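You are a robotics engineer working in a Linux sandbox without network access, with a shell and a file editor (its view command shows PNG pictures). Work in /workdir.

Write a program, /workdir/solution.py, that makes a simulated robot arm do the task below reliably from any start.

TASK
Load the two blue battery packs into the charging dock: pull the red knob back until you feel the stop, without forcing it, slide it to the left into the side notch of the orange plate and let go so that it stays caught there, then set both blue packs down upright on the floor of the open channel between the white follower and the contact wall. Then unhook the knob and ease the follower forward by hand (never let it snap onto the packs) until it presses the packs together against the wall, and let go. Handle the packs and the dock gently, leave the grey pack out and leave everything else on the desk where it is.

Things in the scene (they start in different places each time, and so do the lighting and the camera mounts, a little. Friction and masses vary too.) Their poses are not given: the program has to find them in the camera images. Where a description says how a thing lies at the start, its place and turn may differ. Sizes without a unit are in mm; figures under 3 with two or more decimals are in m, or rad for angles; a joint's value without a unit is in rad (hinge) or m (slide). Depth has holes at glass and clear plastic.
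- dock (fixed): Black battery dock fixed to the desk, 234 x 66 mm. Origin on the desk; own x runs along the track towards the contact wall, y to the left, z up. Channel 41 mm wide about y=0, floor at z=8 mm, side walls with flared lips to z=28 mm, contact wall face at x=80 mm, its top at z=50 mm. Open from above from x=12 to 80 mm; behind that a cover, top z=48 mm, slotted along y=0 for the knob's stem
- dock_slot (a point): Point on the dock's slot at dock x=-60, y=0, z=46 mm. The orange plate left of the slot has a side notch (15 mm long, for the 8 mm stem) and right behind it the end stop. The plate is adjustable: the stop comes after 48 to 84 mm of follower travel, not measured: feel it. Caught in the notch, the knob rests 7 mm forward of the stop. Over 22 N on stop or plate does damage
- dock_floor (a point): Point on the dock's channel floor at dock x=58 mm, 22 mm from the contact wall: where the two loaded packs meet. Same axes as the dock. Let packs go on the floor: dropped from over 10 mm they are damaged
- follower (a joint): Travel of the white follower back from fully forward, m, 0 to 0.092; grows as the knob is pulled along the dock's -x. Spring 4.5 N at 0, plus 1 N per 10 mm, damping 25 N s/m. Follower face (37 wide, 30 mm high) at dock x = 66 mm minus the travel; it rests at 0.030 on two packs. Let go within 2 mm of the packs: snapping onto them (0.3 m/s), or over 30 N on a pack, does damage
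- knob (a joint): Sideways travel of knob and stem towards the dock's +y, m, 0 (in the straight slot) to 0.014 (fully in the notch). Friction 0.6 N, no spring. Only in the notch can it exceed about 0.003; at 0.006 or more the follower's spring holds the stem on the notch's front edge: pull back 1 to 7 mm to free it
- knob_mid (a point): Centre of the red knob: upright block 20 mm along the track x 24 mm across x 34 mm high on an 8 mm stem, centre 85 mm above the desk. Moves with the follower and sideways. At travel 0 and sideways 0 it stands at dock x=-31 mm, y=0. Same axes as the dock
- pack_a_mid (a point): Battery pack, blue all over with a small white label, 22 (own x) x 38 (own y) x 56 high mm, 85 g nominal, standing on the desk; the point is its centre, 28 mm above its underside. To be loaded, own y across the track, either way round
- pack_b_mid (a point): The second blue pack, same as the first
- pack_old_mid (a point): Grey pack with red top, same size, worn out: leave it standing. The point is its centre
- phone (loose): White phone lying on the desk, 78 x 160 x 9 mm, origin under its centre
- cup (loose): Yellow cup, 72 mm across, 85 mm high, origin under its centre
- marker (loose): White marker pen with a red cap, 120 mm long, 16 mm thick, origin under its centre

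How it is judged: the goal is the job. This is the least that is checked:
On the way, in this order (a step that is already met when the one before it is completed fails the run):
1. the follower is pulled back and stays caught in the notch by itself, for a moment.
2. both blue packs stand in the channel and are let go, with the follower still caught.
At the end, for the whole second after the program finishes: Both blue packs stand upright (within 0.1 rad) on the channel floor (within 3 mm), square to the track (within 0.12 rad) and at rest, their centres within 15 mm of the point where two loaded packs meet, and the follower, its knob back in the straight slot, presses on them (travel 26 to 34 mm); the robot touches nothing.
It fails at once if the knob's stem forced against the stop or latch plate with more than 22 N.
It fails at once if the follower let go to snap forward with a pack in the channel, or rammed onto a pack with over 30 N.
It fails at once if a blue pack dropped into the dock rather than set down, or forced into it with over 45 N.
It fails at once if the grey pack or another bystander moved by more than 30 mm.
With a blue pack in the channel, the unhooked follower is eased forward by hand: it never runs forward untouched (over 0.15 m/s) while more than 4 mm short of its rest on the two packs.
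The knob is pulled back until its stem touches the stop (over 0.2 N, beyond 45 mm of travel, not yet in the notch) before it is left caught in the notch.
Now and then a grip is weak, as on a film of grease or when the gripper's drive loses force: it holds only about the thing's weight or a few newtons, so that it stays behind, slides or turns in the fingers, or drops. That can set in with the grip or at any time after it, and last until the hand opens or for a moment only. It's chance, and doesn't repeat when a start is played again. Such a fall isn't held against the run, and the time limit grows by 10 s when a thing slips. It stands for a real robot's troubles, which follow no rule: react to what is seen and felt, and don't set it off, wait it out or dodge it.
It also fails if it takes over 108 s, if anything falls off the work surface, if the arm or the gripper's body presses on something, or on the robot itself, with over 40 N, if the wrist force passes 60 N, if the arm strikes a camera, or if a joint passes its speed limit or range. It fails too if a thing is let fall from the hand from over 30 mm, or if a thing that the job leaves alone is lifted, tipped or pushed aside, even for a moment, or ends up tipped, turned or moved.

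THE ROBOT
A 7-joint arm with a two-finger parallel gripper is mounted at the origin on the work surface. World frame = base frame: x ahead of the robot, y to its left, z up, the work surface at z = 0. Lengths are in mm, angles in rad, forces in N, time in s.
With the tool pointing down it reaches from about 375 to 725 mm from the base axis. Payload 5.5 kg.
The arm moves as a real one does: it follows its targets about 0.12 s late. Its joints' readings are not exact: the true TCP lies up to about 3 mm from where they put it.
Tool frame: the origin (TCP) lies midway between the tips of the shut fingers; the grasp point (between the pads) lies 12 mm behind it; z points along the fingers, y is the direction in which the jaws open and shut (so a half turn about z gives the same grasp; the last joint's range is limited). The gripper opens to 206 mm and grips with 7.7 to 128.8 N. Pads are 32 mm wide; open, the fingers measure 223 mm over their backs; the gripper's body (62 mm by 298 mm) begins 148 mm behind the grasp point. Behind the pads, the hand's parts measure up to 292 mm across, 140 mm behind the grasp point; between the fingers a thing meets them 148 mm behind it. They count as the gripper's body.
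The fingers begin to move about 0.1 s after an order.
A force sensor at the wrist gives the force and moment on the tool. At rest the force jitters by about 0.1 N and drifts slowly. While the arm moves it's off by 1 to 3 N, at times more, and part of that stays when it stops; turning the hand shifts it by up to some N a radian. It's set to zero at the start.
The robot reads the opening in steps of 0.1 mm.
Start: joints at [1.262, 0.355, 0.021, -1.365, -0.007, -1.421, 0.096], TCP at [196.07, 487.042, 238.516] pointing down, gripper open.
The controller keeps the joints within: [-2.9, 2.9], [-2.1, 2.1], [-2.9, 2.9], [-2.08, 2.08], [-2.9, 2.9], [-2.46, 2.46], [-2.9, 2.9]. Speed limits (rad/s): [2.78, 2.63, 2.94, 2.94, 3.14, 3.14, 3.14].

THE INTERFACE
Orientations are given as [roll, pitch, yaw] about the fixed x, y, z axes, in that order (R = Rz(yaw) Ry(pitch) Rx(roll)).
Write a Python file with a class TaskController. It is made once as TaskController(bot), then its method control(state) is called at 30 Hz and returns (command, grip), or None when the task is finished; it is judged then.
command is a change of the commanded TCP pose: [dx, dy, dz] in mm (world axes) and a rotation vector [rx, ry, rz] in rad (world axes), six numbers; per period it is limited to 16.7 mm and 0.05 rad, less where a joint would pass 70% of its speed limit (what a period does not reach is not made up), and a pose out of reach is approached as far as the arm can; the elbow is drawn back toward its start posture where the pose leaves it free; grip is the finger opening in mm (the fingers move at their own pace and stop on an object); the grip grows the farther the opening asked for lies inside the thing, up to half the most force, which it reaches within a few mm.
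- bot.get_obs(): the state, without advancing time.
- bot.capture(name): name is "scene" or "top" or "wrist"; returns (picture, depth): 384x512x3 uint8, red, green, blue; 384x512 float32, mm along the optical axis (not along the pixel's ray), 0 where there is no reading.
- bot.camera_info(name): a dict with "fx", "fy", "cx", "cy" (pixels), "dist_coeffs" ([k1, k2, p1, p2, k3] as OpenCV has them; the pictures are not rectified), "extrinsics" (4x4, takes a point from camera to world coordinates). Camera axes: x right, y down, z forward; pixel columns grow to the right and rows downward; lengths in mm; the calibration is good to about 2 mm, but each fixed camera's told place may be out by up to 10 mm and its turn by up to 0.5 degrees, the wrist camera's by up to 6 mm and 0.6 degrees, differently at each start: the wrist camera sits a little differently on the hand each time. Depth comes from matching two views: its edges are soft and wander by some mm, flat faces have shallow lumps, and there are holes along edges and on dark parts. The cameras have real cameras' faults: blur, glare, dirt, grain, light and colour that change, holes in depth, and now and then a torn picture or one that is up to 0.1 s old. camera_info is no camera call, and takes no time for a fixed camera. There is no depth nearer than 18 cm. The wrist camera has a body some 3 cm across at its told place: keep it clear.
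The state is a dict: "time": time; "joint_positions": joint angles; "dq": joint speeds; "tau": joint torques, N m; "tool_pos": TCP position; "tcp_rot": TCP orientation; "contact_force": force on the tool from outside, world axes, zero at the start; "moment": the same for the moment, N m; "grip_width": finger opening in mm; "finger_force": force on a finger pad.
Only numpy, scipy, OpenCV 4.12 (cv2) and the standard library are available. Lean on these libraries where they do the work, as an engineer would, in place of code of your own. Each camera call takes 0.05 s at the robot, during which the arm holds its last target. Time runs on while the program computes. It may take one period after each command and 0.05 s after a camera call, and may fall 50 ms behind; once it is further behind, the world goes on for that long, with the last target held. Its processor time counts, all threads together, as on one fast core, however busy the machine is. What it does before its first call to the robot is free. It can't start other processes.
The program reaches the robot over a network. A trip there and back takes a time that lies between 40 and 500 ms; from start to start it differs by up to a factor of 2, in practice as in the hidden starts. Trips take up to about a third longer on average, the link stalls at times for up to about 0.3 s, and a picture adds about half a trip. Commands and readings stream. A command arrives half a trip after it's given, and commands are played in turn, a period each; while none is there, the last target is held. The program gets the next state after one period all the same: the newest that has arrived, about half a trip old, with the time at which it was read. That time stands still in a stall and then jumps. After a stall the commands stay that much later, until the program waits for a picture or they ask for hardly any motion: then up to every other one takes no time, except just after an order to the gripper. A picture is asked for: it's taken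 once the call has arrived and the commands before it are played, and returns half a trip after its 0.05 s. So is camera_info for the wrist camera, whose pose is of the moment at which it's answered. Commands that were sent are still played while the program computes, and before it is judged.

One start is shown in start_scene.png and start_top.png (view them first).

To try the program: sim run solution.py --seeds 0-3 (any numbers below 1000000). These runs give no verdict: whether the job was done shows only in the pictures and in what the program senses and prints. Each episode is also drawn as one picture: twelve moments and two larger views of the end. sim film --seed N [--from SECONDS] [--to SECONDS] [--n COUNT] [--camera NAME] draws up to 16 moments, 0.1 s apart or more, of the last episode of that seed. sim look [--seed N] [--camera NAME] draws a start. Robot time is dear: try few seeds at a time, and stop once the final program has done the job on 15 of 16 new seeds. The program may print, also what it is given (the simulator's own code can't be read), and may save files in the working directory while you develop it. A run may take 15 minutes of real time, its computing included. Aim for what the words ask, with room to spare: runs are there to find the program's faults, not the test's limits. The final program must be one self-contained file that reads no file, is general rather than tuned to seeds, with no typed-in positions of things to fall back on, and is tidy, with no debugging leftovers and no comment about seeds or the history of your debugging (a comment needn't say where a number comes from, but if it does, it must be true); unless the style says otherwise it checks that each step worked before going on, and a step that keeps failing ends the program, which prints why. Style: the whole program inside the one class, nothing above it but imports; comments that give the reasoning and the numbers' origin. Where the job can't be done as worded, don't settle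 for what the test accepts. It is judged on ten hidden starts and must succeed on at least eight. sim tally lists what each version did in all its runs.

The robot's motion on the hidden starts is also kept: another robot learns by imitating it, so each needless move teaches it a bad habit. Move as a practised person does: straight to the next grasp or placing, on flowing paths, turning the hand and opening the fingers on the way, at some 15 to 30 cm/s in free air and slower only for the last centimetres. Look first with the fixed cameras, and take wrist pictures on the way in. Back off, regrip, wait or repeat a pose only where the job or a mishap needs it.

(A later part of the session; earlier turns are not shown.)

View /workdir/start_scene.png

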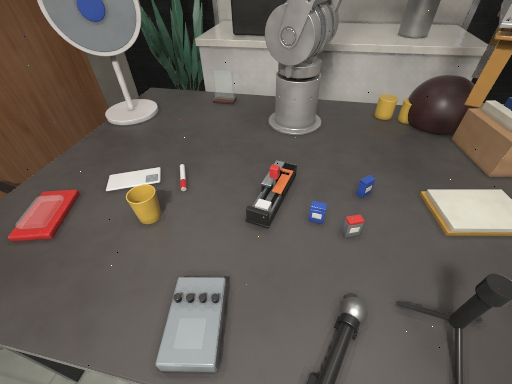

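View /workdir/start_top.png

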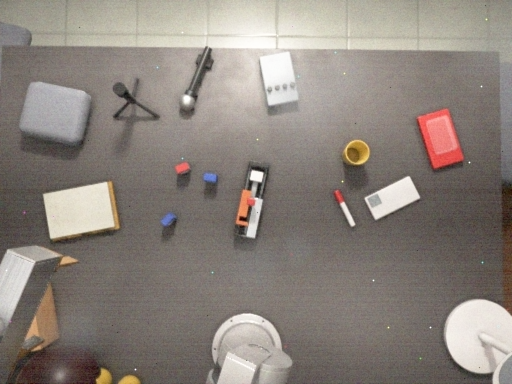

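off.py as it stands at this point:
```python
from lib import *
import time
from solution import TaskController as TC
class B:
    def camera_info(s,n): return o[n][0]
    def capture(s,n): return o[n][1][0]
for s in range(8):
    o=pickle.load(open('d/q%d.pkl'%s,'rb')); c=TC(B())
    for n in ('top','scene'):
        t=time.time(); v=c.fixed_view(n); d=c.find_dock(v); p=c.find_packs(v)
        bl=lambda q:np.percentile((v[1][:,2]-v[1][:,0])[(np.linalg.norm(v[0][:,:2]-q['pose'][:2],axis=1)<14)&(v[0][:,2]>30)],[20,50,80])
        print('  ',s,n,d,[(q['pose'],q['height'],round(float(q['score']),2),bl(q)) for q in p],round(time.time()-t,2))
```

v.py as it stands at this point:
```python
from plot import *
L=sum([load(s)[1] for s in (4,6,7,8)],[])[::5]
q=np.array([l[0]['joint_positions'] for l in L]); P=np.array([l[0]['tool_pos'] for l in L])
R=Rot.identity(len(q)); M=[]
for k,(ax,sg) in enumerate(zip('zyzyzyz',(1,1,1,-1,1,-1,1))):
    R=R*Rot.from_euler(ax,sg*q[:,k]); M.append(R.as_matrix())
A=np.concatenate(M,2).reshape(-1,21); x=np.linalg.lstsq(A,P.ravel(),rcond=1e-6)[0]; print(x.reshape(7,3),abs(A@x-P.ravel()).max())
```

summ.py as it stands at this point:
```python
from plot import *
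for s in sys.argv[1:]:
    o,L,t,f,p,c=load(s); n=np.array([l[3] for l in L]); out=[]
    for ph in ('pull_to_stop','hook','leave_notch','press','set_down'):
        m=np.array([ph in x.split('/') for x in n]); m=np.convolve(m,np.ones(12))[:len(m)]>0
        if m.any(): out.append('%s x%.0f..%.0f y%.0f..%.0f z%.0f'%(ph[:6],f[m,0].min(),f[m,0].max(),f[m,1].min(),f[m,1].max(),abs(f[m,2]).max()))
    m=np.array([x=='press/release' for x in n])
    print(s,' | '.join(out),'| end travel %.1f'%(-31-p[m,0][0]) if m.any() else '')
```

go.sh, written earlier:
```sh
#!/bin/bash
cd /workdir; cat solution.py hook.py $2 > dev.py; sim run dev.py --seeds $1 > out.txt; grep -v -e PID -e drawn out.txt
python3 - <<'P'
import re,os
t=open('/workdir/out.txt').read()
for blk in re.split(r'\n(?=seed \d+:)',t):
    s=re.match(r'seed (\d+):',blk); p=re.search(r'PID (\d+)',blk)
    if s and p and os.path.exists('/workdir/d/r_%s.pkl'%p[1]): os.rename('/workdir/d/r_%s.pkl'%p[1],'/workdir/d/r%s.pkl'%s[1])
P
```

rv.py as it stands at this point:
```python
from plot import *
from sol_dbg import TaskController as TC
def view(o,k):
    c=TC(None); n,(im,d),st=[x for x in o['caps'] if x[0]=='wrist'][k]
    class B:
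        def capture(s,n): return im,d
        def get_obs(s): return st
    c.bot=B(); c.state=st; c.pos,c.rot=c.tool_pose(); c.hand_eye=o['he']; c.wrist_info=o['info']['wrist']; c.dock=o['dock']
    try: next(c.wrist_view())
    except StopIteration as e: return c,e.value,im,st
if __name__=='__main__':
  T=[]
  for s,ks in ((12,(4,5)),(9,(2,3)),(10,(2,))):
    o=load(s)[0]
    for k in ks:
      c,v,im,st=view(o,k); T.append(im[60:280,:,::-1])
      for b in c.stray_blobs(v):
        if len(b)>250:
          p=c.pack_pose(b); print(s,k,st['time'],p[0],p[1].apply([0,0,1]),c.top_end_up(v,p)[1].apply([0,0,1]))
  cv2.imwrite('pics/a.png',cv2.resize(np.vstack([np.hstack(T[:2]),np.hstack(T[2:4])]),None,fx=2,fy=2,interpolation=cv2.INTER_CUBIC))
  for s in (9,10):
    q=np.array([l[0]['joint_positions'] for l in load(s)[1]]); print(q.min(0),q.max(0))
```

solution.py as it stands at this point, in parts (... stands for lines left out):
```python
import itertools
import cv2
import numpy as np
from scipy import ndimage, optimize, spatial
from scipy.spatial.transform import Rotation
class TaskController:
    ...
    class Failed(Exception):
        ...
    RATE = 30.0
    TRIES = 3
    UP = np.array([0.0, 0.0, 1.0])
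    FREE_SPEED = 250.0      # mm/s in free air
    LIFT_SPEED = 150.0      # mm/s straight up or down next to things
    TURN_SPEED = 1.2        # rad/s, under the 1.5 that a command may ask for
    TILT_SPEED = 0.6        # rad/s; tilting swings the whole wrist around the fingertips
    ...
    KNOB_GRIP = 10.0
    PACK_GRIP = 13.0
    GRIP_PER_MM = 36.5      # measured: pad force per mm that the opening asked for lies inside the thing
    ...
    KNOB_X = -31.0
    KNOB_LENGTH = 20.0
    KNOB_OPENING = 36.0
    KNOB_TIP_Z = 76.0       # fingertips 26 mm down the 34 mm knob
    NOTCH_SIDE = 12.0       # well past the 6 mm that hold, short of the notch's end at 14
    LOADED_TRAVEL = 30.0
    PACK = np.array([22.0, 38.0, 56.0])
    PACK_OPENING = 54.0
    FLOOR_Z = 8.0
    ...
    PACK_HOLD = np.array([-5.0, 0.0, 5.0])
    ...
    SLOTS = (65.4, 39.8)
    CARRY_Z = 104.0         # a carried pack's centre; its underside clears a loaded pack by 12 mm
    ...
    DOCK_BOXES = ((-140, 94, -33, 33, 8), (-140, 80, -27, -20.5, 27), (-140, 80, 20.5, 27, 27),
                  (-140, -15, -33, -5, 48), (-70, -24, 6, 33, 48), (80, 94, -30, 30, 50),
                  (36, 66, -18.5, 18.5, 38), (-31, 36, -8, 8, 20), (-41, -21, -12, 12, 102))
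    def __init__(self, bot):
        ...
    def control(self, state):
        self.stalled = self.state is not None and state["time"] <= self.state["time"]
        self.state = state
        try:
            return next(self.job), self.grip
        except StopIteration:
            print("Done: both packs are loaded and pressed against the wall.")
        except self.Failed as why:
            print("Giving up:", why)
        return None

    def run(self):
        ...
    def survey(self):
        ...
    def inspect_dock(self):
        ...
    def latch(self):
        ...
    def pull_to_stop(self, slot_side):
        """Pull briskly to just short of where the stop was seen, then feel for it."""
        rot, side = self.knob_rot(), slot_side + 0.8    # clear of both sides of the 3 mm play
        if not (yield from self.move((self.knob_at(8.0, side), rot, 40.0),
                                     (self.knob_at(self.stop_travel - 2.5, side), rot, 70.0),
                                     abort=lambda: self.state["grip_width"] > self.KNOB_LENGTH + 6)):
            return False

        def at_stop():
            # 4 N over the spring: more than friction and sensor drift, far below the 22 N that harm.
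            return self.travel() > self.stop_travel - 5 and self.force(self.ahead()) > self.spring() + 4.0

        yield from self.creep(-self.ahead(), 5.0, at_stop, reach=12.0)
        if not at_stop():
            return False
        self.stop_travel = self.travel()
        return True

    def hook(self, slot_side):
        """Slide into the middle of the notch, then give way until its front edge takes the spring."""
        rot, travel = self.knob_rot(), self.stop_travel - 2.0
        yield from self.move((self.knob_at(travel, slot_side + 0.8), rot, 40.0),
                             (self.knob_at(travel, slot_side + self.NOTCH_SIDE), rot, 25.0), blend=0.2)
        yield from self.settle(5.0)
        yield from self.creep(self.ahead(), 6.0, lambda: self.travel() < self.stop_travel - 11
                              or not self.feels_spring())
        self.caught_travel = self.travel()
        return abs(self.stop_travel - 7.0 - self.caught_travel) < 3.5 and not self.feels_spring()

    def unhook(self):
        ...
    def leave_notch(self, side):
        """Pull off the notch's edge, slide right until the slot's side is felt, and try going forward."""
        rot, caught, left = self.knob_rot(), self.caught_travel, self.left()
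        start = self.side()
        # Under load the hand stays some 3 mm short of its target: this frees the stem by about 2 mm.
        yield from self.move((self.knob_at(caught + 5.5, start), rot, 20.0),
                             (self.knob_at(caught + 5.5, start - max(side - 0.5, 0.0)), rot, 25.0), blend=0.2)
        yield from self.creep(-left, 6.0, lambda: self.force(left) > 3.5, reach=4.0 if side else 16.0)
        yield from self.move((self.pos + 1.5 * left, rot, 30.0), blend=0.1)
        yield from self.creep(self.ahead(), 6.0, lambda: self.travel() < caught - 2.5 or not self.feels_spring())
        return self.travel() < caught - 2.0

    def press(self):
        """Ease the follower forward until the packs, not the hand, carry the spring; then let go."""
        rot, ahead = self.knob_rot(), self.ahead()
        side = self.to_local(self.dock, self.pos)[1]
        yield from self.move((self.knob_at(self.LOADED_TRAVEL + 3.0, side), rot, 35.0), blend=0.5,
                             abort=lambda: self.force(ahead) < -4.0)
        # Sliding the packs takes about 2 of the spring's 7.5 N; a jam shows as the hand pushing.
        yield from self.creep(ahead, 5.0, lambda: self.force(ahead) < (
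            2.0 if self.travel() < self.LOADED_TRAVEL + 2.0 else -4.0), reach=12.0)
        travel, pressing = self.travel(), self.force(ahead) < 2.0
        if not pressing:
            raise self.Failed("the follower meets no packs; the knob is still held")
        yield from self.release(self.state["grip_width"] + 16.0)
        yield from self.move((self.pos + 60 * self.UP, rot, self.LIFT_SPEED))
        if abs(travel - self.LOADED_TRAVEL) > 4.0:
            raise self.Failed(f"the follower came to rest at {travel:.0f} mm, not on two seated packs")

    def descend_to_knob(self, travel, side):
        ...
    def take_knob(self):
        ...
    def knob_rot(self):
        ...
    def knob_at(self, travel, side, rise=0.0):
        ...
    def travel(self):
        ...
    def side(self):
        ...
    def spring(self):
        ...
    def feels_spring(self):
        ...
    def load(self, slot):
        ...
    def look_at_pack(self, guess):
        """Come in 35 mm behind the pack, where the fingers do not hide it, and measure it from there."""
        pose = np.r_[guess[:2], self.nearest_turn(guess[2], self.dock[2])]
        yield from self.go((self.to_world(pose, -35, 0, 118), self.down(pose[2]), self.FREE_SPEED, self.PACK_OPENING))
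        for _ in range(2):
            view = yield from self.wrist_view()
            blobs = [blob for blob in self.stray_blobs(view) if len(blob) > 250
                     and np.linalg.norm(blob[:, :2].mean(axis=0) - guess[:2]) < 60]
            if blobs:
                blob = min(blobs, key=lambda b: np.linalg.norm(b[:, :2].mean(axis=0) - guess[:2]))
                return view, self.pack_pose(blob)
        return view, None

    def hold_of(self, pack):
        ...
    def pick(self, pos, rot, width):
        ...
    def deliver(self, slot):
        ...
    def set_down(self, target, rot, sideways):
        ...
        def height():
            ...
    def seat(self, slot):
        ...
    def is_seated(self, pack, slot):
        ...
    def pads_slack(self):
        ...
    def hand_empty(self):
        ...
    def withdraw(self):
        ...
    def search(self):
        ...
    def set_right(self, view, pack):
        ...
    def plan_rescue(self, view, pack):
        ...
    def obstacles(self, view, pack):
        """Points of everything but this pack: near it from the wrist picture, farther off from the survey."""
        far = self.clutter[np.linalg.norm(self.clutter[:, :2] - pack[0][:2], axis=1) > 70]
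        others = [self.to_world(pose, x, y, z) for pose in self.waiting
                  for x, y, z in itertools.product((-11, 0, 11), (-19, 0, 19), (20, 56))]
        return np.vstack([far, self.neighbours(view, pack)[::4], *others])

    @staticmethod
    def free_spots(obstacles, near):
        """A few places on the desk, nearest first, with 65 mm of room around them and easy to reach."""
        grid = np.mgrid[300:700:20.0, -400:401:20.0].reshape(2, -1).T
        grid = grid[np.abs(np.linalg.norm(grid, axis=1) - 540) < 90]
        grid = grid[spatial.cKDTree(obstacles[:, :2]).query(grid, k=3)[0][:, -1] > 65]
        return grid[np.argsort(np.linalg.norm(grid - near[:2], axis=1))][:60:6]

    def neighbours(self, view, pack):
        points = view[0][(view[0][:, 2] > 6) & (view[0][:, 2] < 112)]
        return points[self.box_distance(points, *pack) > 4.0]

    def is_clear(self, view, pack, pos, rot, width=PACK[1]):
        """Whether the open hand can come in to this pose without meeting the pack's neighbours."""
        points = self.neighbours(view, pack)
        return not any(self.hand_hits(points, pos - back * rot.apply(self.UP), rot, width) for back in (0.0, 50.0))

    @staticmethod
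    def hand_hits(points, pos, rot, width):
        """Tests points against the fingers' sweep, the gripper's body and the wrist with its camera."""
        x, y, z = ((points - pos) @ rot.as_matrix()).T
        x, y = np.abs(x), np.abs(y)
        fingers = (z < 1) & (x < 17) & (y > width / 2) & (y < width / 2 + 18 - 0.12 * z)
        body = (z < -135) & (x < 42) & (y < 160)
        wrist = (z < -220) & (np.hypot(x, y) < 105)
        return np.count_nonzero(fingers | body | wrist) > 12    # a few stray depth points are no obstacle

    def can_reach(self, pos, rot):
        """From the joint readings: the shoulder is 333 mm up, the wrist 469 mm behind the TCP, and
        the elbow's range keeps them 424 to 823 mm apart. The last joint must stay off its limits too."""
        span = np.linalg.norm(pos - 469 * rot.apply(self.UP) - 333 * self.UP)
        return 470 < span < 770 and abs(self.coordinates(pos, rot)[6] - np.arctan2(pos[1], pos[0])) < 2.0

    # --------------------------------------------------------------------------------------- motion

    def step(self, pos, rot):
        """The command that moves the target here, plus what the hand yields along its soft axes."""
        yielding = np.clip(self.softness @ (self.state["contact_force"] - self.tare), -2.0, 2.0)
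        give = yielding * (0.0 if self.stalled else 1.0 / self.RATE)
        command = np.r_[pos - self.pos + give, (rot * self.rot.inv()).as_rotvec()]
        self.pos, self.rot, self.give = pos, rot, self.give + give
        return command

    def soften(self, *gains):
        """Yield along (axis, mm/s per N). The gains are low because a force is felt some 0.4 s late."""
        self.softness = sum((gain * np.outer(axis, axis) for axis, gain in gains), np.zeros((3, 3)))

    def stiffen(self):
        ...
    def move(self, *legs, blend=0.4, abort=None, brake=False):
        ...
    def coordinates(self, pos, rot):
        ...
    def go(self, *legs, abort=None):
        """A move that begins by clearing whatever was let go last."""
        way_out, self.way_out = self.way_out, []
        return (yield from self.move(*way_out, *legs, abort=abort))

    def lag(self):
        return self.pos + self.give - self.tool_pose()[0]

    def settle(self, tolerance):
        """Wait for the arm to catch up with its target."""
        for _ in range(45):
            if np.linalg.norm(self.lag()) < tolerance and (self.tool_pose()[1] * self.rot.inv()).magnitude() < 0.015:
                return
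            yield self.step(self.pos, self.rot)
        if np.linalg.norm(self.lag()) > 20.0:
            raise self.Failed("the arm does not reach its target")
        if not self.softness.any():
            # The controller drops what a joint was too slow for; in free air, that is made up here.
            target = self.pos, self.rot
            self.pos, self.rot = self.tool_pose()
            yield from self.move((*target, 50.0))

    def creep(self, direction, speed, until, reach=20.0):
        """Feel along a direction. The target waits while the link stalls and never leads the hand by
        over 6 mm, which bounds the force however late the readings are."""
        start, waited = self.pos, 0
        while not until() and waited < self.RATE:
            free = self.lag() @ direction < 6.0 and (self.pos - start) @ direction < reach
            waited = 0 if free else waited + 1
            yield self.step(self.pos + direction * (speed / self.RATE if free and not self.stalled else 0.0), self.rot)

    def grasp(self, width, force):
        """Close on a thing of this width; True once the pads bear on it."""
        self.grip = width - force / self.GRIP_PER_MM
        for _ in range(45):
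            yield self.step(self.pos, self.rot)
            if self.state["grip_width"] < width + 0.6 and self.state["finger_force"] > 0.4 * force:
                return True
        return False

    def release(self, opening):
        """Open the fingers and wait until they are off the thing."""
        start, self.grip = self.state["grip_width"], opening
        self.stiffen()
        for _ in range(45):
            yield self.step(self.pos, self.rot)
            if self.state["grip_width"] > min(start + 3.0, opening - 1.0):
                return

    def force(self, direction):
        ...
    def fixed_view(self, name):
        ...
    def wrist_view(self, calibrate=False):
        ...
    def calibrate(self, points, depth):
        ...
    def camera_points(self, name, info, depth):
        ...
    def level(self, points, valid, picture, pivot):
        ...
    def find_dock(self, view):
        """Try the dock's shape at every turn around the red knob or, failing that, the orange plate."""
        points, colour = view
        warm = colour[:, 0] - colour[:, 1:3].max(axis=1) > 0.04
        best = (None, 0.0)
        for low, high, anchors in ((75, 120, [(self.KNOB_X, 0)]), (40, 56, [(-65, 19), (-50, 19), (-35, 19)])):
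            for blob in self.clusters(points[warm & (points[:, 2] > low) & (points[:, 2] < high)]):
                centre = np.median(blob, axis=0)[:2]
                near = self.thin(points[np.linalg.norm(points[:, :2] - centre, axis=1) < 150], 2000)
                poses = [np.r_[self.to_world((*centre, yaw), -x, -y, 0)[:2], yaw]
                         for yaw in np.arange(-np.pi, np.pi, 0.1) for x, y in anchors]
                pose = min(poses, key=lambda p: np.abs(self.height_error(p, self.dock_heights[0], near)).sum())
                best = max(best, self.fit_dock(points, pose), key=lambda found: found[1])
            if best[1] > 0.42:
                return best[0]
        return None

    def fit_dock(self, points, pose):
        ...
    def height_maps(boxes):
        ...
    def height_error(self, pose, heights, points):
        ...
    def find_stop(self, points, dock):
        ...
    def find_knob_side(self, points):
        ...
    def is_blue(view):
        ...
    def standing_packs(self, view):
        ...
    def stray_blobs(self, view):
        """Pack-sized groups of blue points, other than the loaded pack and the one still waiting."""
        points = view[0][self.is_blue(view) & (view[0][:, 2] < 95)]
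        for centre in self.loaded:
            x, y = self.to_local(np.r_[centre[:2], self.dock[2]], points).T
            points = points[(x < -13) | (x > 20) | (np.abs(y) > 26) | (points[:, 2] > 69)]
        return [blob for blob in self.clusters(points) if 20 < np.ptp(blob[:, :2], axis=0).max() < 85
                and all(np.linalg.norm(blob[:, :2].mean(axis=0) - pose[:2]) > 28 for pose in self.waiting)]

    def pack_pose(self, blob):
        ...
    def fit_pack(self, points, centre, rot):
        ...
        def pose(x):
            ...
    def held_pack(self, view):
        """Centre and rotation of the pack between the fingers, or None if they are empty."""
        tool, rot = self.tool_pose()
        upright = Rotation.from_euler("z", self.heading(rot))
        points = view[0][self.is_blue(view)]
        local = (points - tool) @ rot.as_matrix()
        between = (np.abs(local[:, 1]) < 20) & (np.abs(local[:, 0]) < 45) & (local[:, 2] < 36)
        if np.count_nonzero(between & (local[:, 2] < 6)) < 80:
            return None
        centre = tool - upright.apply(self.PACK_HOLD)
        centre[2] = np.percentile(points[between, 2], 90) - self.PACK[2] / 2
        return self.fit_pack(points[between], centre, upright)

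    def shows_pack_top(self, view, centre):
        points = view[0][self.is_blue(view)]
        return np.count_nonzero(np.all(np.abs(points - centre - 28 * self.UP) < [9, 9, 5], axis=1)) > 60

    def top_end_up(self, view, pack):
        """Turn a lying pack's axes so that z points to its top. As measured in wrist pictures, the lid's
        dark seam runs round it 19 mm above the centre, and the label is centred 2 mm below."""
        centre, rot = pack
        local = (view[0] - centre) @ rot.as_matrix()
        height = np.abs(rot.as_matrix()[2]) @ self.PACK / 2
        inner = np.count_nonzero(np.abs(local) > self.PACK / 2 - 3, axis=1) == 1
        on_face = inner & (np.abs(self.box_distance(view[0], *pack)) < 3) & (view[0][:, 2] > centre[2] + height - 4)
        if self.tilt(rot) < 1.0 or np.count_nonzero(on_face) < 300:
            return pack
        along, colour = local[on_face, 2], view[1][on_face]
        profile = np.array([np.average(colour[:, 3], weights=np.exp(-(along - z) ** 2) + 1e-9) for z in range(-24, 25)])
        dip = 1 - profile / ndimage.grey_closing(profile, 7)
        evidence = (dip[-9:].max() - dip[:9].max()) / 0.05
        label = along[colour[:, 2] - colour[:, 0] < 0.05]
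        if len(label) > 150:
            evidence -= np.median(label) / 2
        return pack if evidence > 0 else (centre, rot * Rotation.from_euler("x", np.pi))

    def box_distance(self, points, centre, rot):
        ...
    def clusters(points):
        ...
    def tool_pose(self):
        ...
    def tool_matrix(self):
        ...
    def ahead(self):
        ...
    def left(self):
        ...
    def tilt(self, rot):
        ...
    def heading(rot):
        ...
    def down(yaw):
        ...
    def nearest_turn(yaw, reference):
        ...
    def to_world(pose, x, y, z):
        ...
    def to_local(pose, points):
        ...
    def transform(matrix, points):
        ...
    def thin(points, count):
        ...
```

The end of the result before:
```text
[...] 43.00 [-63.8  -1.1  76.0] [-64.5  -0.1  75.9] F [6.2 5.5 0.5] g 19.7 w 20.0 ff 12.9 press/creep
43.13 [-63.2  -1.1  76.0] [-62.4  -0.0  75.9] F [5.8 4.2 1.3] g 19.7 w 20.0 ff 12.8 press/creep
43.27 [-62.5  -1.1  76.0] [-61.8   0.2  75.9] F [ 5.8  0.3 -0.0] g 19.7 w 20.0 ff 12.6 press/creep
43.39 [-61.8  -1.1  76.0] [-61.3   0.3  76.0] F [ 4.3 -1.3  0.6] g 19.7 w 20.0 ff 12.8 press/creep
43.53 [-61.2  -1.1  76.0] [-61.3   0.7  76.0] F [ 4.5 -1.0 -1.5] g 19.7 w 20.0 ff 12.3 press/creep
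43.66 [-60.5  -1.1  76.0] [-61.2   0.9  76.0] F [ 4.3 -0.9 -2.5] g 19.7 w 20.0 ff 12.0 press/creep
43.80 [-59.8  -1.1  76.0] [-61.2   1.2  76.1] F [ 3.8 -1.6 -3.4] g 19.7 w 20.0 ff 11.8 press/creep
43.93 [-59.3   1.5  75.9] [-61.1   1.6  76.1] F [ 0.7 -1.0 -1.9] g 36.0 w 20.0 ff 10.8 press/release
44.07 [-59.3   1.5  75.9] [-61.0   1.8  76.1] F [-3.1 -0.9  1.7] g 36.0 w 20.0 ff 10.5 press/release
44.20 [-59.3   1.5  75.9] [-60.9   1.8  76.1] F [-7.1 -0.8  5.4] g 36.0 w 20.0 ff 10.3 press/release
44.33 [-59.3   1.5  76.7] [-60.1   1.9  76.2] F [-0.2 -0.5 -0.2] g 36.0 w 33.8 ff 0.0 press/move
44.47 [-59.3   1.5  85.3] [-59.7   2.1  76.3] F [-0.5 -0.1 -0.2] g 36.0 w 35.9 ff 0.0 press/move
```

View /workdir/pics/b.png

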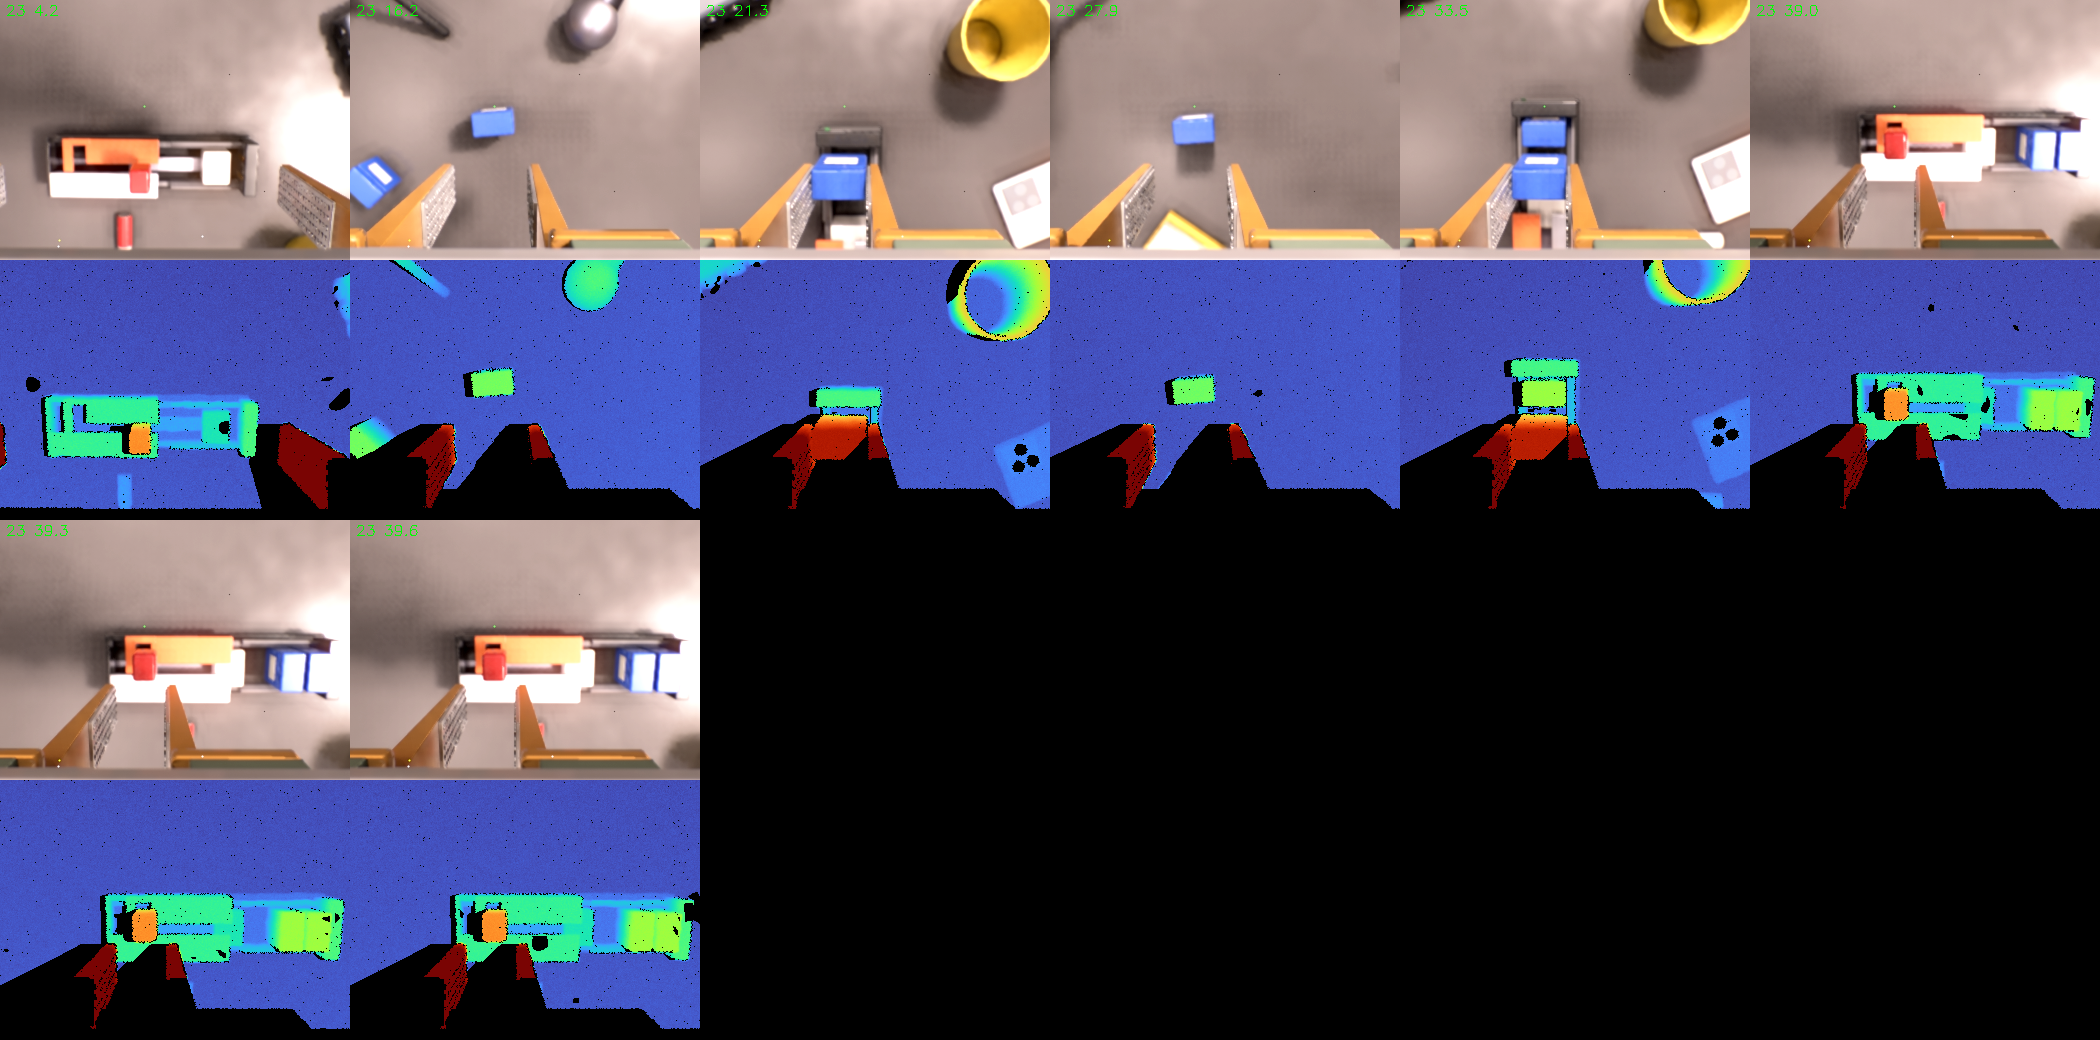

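```bash
cd /workdir; python3 - <<'E'
s=open('solution.py').read()
def rep(a,b,new):
    global s
    i=s.index(a); j=s.index(b,i); s=s[:i]+new+s[j:]
def sub(a,b):
    global s
    assert a in s,a
    s=s.replace(a,b)
rep("    @staticmethod\n    def is_blue","        for centre in self.loaded:\n            x, y",'''    @staticmethod
    def blueness(view):
        """The packs measure 0.1 to 0.3 on this scale; grey things, and faces in full glare, near 0."""
        return view[1][:, 2] - view[1][:, 0]

    def is_blue(self, view):
        return (self.blueness(view) > 0.07) & (view[0][:, 2] > 8)

    def standing_packs(self, view):
        """Planar poses of the things with a pack's height and top that are in good part blue."""
        raised = view[0][:, 2] > 10
        points, blueness, packs = view[0][raised], self.blueness(view)[raised], []
        for top in self.clusters(points[points[:, 2] > 47]):
            centre, size, angle = cv2.minAreaRect(top[:, :2].astype(np.float32))
            if 28 < max(size) < 58 and 13 < min(size) < 42 and 51 < np.percentile(top[:, 2], 80) < 64:
                if np.percentile(blueness[np.linalg.norm(points[:, :2] - centre, axis=1) < 24], 70) > 0.09:
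                    packs.append(np.r_[centre, np.radians(angle) + (np.pi / 2 if size[0] > size[1] else 0.0)])
        return packs

    def stray_blobs(self, view, by_height=False):
        """Pack-sized groups of blue points, other than the loaded pack and the one still waiting.
        Glare can whiten a top: `by_height` also takes what is at a standing pack's height and not red."""
        z = view[0][:, 2]
        tops = by_height & (z > 53) & (z < 68) & (self.blueness(view) > -0.05)
        points = view[0][(self.is_blue(view) & (z < 95)) | tops]
''')
sub("self.stray_blobs(view) if len(blob) > 250","self.stray_blobs(view, by_height=True) if len(blob) > 250")
sub("guess[:2]) < 60]","guess[:2]) < 45]")
rep("        points = view[0][self.is_blue(view)]\n        local = (points - tool)","            return None",'''        points = view[0]
        local = (points - tool) @ rot.as_matrix()
        between = (np.abs(local[:, 1]) < 14) & (np.abs(local[:, 0]) < 45) & (local[:, 2] < 36)
        if np.count_nonzero(between & (local[:, 2] < 6)) < 100:
''')
sub('''        points = view[0][self.is_blue(view)]
        return np.count_nonzero(np.all(np.abs(points - centre''','''        """Nothing in the channel but an upright pack reaches this height."""
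        return np.count_nonzero(np.all(np.abs(view[0] - centre''')
sub("label = along[colour[:, 2] - colour[:, 0] < 0.05]","label = along[self.blueness(view)[on_face] < 0.05]")
sub("along, colour = local[on_face, 2], view[1][on_face]","along, brightness = local[on_face, 2], view[1][on_face, 3]")
sub("np.average(colour[:, 3],","np.average(brightness,")
# motion
rep("    def settle","        if np.linalg.norm(self.lag()) > 20.0",'''    def wait(self, until, seconds=1.5):
        """Hold the target until the condition is met; False if it is not in time."""
        for _ in range(round(seconds * self.RATE)):
            if until():
                return True
            yield self.step(self.pos, self.rot)
        return False

    def settle(self, tolerance):
        """Wait for the arm to catch up with its target."""
        if (yield from self.wait(lambda: np.linalg.norm(self.lag()) < tolerance
                                 and (self.tool_pose()[1] * self.rot.inv()).magnitude() < 0.015)):
            return
''')
rep("        for _ in range(45):\n            yield self.step(self.pos, self.rot)\n            if self.state[\"grip_width\"] < width","    def release",'''        return (yield from self.wait(lambda: self.state["grip_width"] < width + 0.6
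                                     and self.state["finger_force"] > 0.4 * force))

''')
rep("        for _ in range(45):\n            yield self.step(self.pos, self.rot)\n            if self.state[\"grip_width\"] > min","    def force",'''        yield from self.wait(lambda: self.state["grip_width"] > min(start + 3.0, opening - 1.0))

''')
sub("        yield from self.settle(5.0)\n","        yield from self.wait(lambda: self.side() > slot_side + 7.0)\n")
sub("self.knob_rot(), self.stop_travel - 2.0","self.knob_rot(), self.stop_travel - 1.2     # the spring bends the arm some 3 mm further")
sub("self.creep(-self.ahead(), 5.0, at_stop, reach=12.0)","self.creep(-self.ahead(), 4.5, at_stop, reach=12.0, recoil=2.0)")
sub("else -4.0), reach=12.0)","else -4.0), reach=12.0, recoil=1.0)")
sub('''lambda: self.force(left) > 3.5, reach=4.0 if side else 16.0)
        yield from self.move((self.pos + 1.5 * left, rot, 30.0), blend=0.1)
''','''lambda: self.force(left) > 3.5, reach=4.0 if side else 16.0, recoil=1.8)
''')
sub("until, reach=20.0):","until, reach=20.0, recoil=0.0):")
sub('''which bounds the force however late the readings are."""''','''which bounds the force however late the readings are. `recoil` takes back the
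        way that was ordered before the touch was known."""''')
sub('''not self.stalled else 0.0), self.rot)
''','''not self.stalled else 0.0), self.rot)
        if recoil:
            yield self.step(self.pos - recoil * direction, self.rot)
''')
sub("self.stop_travel - 2.5, side","self.stop_travel - 2.0, side")
open('solution.py','w').write(s)
E
cat > off.py <<'E'
from rv import *
from solution import TaskController as TC
import re
class B:
    def camera_info(s,n): return o[n][0]
    def capture(s,n): return o[n][1][0]
for s in range(8):
    o=pickle.load(open('d/q%d.pkl'%s,'rb')); c=TC(B())
    print(s,[c.standing_packs(c.fixed_view(n)) for n in ('top','scene')])
for fn in sorted(glob.glob('d/r[0-9]*.pkl')):
    r=pickle.load(open(fn,'rb')); n,cap,st=r['caps'][0]; o={n:(r['info'][n],[cap])}; c=TC(B())
    L=r['log']; ff=np.array([l[0]['finger_force'] for l in L]); nm=[l[3] for l in L]
    weak=[round(l[0]['time'],1) for l in L if l[0]['finger_force']<7 and re.search('deliver|pull_to|hook/m|hook/c|leave_notch/c|press/creep',l[3]) and 'release' not in l[3] and 'unhook/m' not in l[3]]
    print(fn,len(c.standing_packs(c.fixed_view(n))),[x[0][0] for x in r['caps']].count('s'),weak[:5],len(weak))
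for s in (20,22,23,24):
    o=load(s)[0]
    for k in (1,2,3,4):
        c,v,im,st=view(o,k)
        if k%2: print([ (p[0],p[1].as_euler('xyz')) for p in [c.pack_pose(b) for b in c.stray_blobs(v,True) if len(b)>250]])
        else: p=c.held_pack(v); print('held',c.to_local(c.dock,p[0])-c.to_local(c.dock,st['tool_pos']),p[0][2]-st['tool_pos'][2],p[1].apply([0,0,1]))
E
sed -i 's/from sol_dbg/from solution/' rv.py; python3 off.py
```

```text
0 [[array([434.96, 189.93,   0.15]), array([644.98, 111.52,   0.32])], [array([426.59, 185.93,   0.47]), array([634.06, 108.07,   0.19])]]
1 [[array([474.5 , 252.63,   0.2 ]), array([565.8 , 307.23,   0.45])], [array([478.88, 243.96,   0.21]), array([571.4 , 298.7 ,   0.61])]]
2 [[array([556.53, 241.46,   0.67])], [array([486.76, 155.51,   0.02]), array([550.02, 241.84,   0.67])]]
3 [[array([456.91, 190.31,   2.97]), array([515.88, 252.73,   0.02])], [array([452.58, 195.59,   3.06]), array([512.21, 255.42,   3.12])]]
4 [[array([457.54, 232.77,   0.64]), array([629.52,  79.66,   0.01])], [array([455.78, 230.26,   0.83]), array([625.35,  78.08,   0.05])]]
5 [[array([473.74, 115.3 ,   3.11])], [array([389.98, 325.69,   0.5 ]), array([480.36, 109.65,   2.95])]]
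6 [[array([506.24, 231.14,   2.42]), array([685.94, 103.88,   2.36])], [array([513.82, 227.49,   2.52]), array([694.61, 100.2 ,   2.44])]]
7 [[array([452.09,  63.17,   2.97]), array([560.65, 276.34,   0.36])], [array([460.33,  69.02,   2.9 ]), array([568.05, 281.7 ,   0.35])]]
d/r10.pkl 2 1 [5.4, 16.8, 16.8, 16.8, 16.9] 30
d/r11.pkl 0 1 [] 0
d/r12.pkl 2 1 [29.2, 29.2, 29.3, 29.3, 29.3] 49
d/r13.pkl 2 2 [30.2, 30.3, 30.3, 30.3, 30.4] 11
d/r14.pkl 2 1 [19.7, 19.7, 19.7, 19.8, 19.8] 8
d/r20.pkl 2 0 [] 0
d/r21.pkl 2 0 [] 0
d/r22.pkl 2 0 [6.3] 1
d/r23.pkl 2 0 [6.0, 29.6] 2
d/r24.pkl 2 0 [] 0
d/r25.pkl 2 0 [26.6] 1
d/r26.pkl 2 0 [] 0
d/r27.pkl 2 0 [] 0
d/r4.pkl 2 0 [] 0
d/r5.pkl 1 1 [] 0
d/r6.pkl 2 0 [] 0
d/r7.pkl 2 0 [] 0
d/r8.pkl 2 0 [] 0
d/r9.pkl 2 1 [17.2, 17.2, 17.2, 17.3, 17.3] 14
[(array([547.66,  40.25,  28.05]), array([ 0.01, -0.01,  2.47]))]
held [ 5.22 -0.  ] -2.9063894582520646 [-0.01  0.    1.  ]
[(array([542.82, 135.94,  27.94]), array([ 0.  , -0.01, -2.58]))]
held [ 7.04 -0.04] -5.045025828327937 [-0.01 -0.01  1.  ]
[(array([388.53, 190.38,  27.71]), array([-0.  , -0.02, -3.1 ])), (array([523.76, 236.85,  27.65]), array([ 0.01, -0.  ,  2.74]))]
held [4.07 0.03] -4.390886794789068 [-0.01 -0.01  1.  ]
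[(array([522.89, 237.41,  27.67]), array([ 0.01, -0.01,  2.75]))]
held [ 5.84 -0.01] -5.165253004772083 [-0.02  0.01  1.  ]
[(array([567.21, 345.56,  27.84]), array([0.01, 0.01, 2.49])), (array([640.53, 226.19,  27.98]), array([0.  , 0.01, 0.22]))]
held [5.51 0.04] -3.6703288138513983 [-0.01 -0.01  1.  ]
[(array([563.96, 343.02,  27.98]), array([-0.  ,  0.04, -0.66])), (array([664.77, 535.93,  51.07]), array([ 1.19,  1.03, -2.24]))]
held [ 5.13 -0.01] -4.893788742508221 [-0.01  0.    1.  ]
[(array([585.36, 120.55,  27.8 ]), array([-0.  , -0.02,  2.77]))]
held [6.63 0.01] -3.0117448871716874 [-0.02 -0.01  1.  ]
[(array([412.66, 232.22,  27.78]), array([ 0.01, -0.  , -2.97]))]
held [5.48 0.01] -3.9154273392773007 [-0.01  0.    1.  ]
```

```bash
cd /workdir; cat > v.py <<'E'
from rv import *
class B:
    def camera_info(s,n): return o[n][0]
    def capture(s,n): return o[n][1][0]
r=load(11)[0]; A={'top':(r['info']['top'],[r['caps'][0][1]])}
for o in (A,pickle.load(open('d/q2.pkl','rb'))):
    c=TC(B()); v=c.fixed_view('top'); P=v[0]; b=c.blueness(v)
    for top in c.clusters(P[P[:,2]>47]):
        ce,sz,a=cv2.minAreaRect(top[:,:2].astype(np.float32))
        if max(sz)<70 and 0<ce[1]<400: print(np.array(ce),np.array(sz),len(top),np.percentile(top[:,2],80),np.percentile(b[(np.linalg.norm(P[:,:2]-ce,axis=1)<24)&(P[:,2]>10)],70))
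    print()
E
python3 v.py
cat > x3.py <<'E'

_B2=TaskController
class TaskController(_B2):
    _h=0; _u=0; _inj=0
    def hook(self, s):
        self._h+=1
        self.NOTCH_SIDE=1.0 if self._h==1 else 12.0
        return (yield from _B2.hook(self,s))
    def leave_notch(self, side):
        self._u+=1
        if self._u==1:
            yield from self.move((self.knob_at(self.caught_travel + 5.5, self.side()), self.knob_rot(), 20.0))
            yield from self.creep(self.ahead(), 6.0, lambda: self.travel() < self.caught_travel - 2.5 or not self.feels_spring())
            return self.travel() < self.caught_travel - 2.0
        return (yield from _B2.leave_notch(self,side))
E
./go.sh 28 x3.py; python3 summ.py 28
cat > x4.py <<'E'

_B2=TaskController
class TaskController(_B2):
    _a=None; _done=False; _p=0
    def control(self,st):
        r=super().control(st)
        if r is None: return r
        ph=self._log[-1][3]
        if 'pull_to_stop' in ph and self._a is None and self.travel()>25: self._a=True
        if self._a and self.grip>25: self._a=False
        if self._a: return r[0],90
        if ph=='press/move' and self._p<60: self._p+=1; return r[0],(r[1] if self._p<8 else 20+2*self._p)
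        return r
E
./go.sh 29 x4.py; python3 summ.py 29
```

```text
[392.43 250.92] [34.6  18.55] 66 56.124245 0.07323253
[441.41 129.83] [16.27 30.71] 49 56.064754 -0.042723984
[448.19  40.24] [29.27 16.44] 51 57.868263 0.06838611
[740.59 171.83] [19.23 29.46] 22 50.481174 0.007175165
[741.82 354.  ] [ 7.64 28.61] 89 179.082 0.011453837

[467.64 291.35] [35.16 18.02] 63 56.469837 -0.12615983
[495.48 156.52] [12.75 33.95] 55 57.034416 0.23905791
[556.53 241.46] [21.39 34.53] 74 58.892967 0.20349011
[764.03 193.78] [27.04 22.7 ] 26 49.246895 0.014754331

seed 28: ran (55.35 s, 0.31 s of it while the program computed)
  peaks (forces smoothed over 0.04 s; joint_speed as a share of its limit): {'wrist_N': 20.64, 'joint_speed': 0.51}
  printed:
      8.4 pull_to_stop (True, array([67.87,  3.3 , 16.16, 67.87]))
      11.8 hook (np.False_, array([56.69,  3.45,  8.78, 67.87]))
    The knob did not stay in the notch: easing it forward to grip it again.
      17.4 pull_to_stop (True, array([67.84, -0.33, 16.33, 67.84]))
      19.4 hook (True, array([60.3 , 10.18,  5.23, 67.84]))
      21.9 look_at_pack (array([513.54, 278.36,  27.82]), array([-0.01,  0.04,  0.2 ]))
      28.6 set_down ('down', array([59.08,  0.21]), 0.2)
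      32.0 look_at_pack (array([442.07, 362.05,  27.71]), array([ 0.  , -0.02,  2.75]))
      39.4 set_down ('down', array([34.56,  0.88]), -0.5)
    The knob did not come out of the notch: gripping it again.
      50.9 leave_notch (np.True_, array([57.73,  2.7 ,  9.84, 67.84]))
    Done: both packs are loaded and pressed against the wall.
1 run
28 pull_t x1..19 y-4..12 z15 | hook x-2..19 y-2..1 z15 | leave_ x-3..12 y-3..7 z16 | press x-3..9 y-2..7 z14 | set_do x-5..0 y-2..1 z18 
seed 29: ran (45.63 s, 0.31 s of it while the program computed)
  peaks (forces smoothed over 0.04 s; joint_speed as a share of its limit): {'wrist_N': 24.48, 'joint_speed': 0.48}
  printed:
      10.7 pull_to_stop (False, array([22.79,  2.04,  6.69, 48.75]))
    The knob did not stay in the notch: easing it forward to grip it again.
      15.7 pull_to_stop (True, array([49.26, -0.11, 14.2 , 49.26]))
      17.6 hook (True, array([41.7 ,  9.16,  3.62, 49.26]))
      20.2 look_at_pack (array([526.69, 136.15,  27.82]), array([-0.01,  0.01,  0.43]))
      26.4 set_down ('down', array([59.21,  0.41]), 0.9)
      29.0 look_at_pack (array([465.89, 175.08,  27.89]), array([-0.01,  0.01,  0.62]))
      35.6 set_down ('down', array([31.56,  0.3 ]), 0.9)
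      42.6 leave_notch (np.True_, array([39.14, -0.22,  7.35, 49.26]))
    Giving up: the follower came to rest at 17 mm, not on two seated packs
1 run
29 pull_t x2..16 y-1..4 z16 | hook x-3..16 y-3..1 z19 | leave_ x7..9 y-1..7 z12 | press x-2..7 y-1..1 z3 | set_do x-4..4 y-6..-1 z25
```

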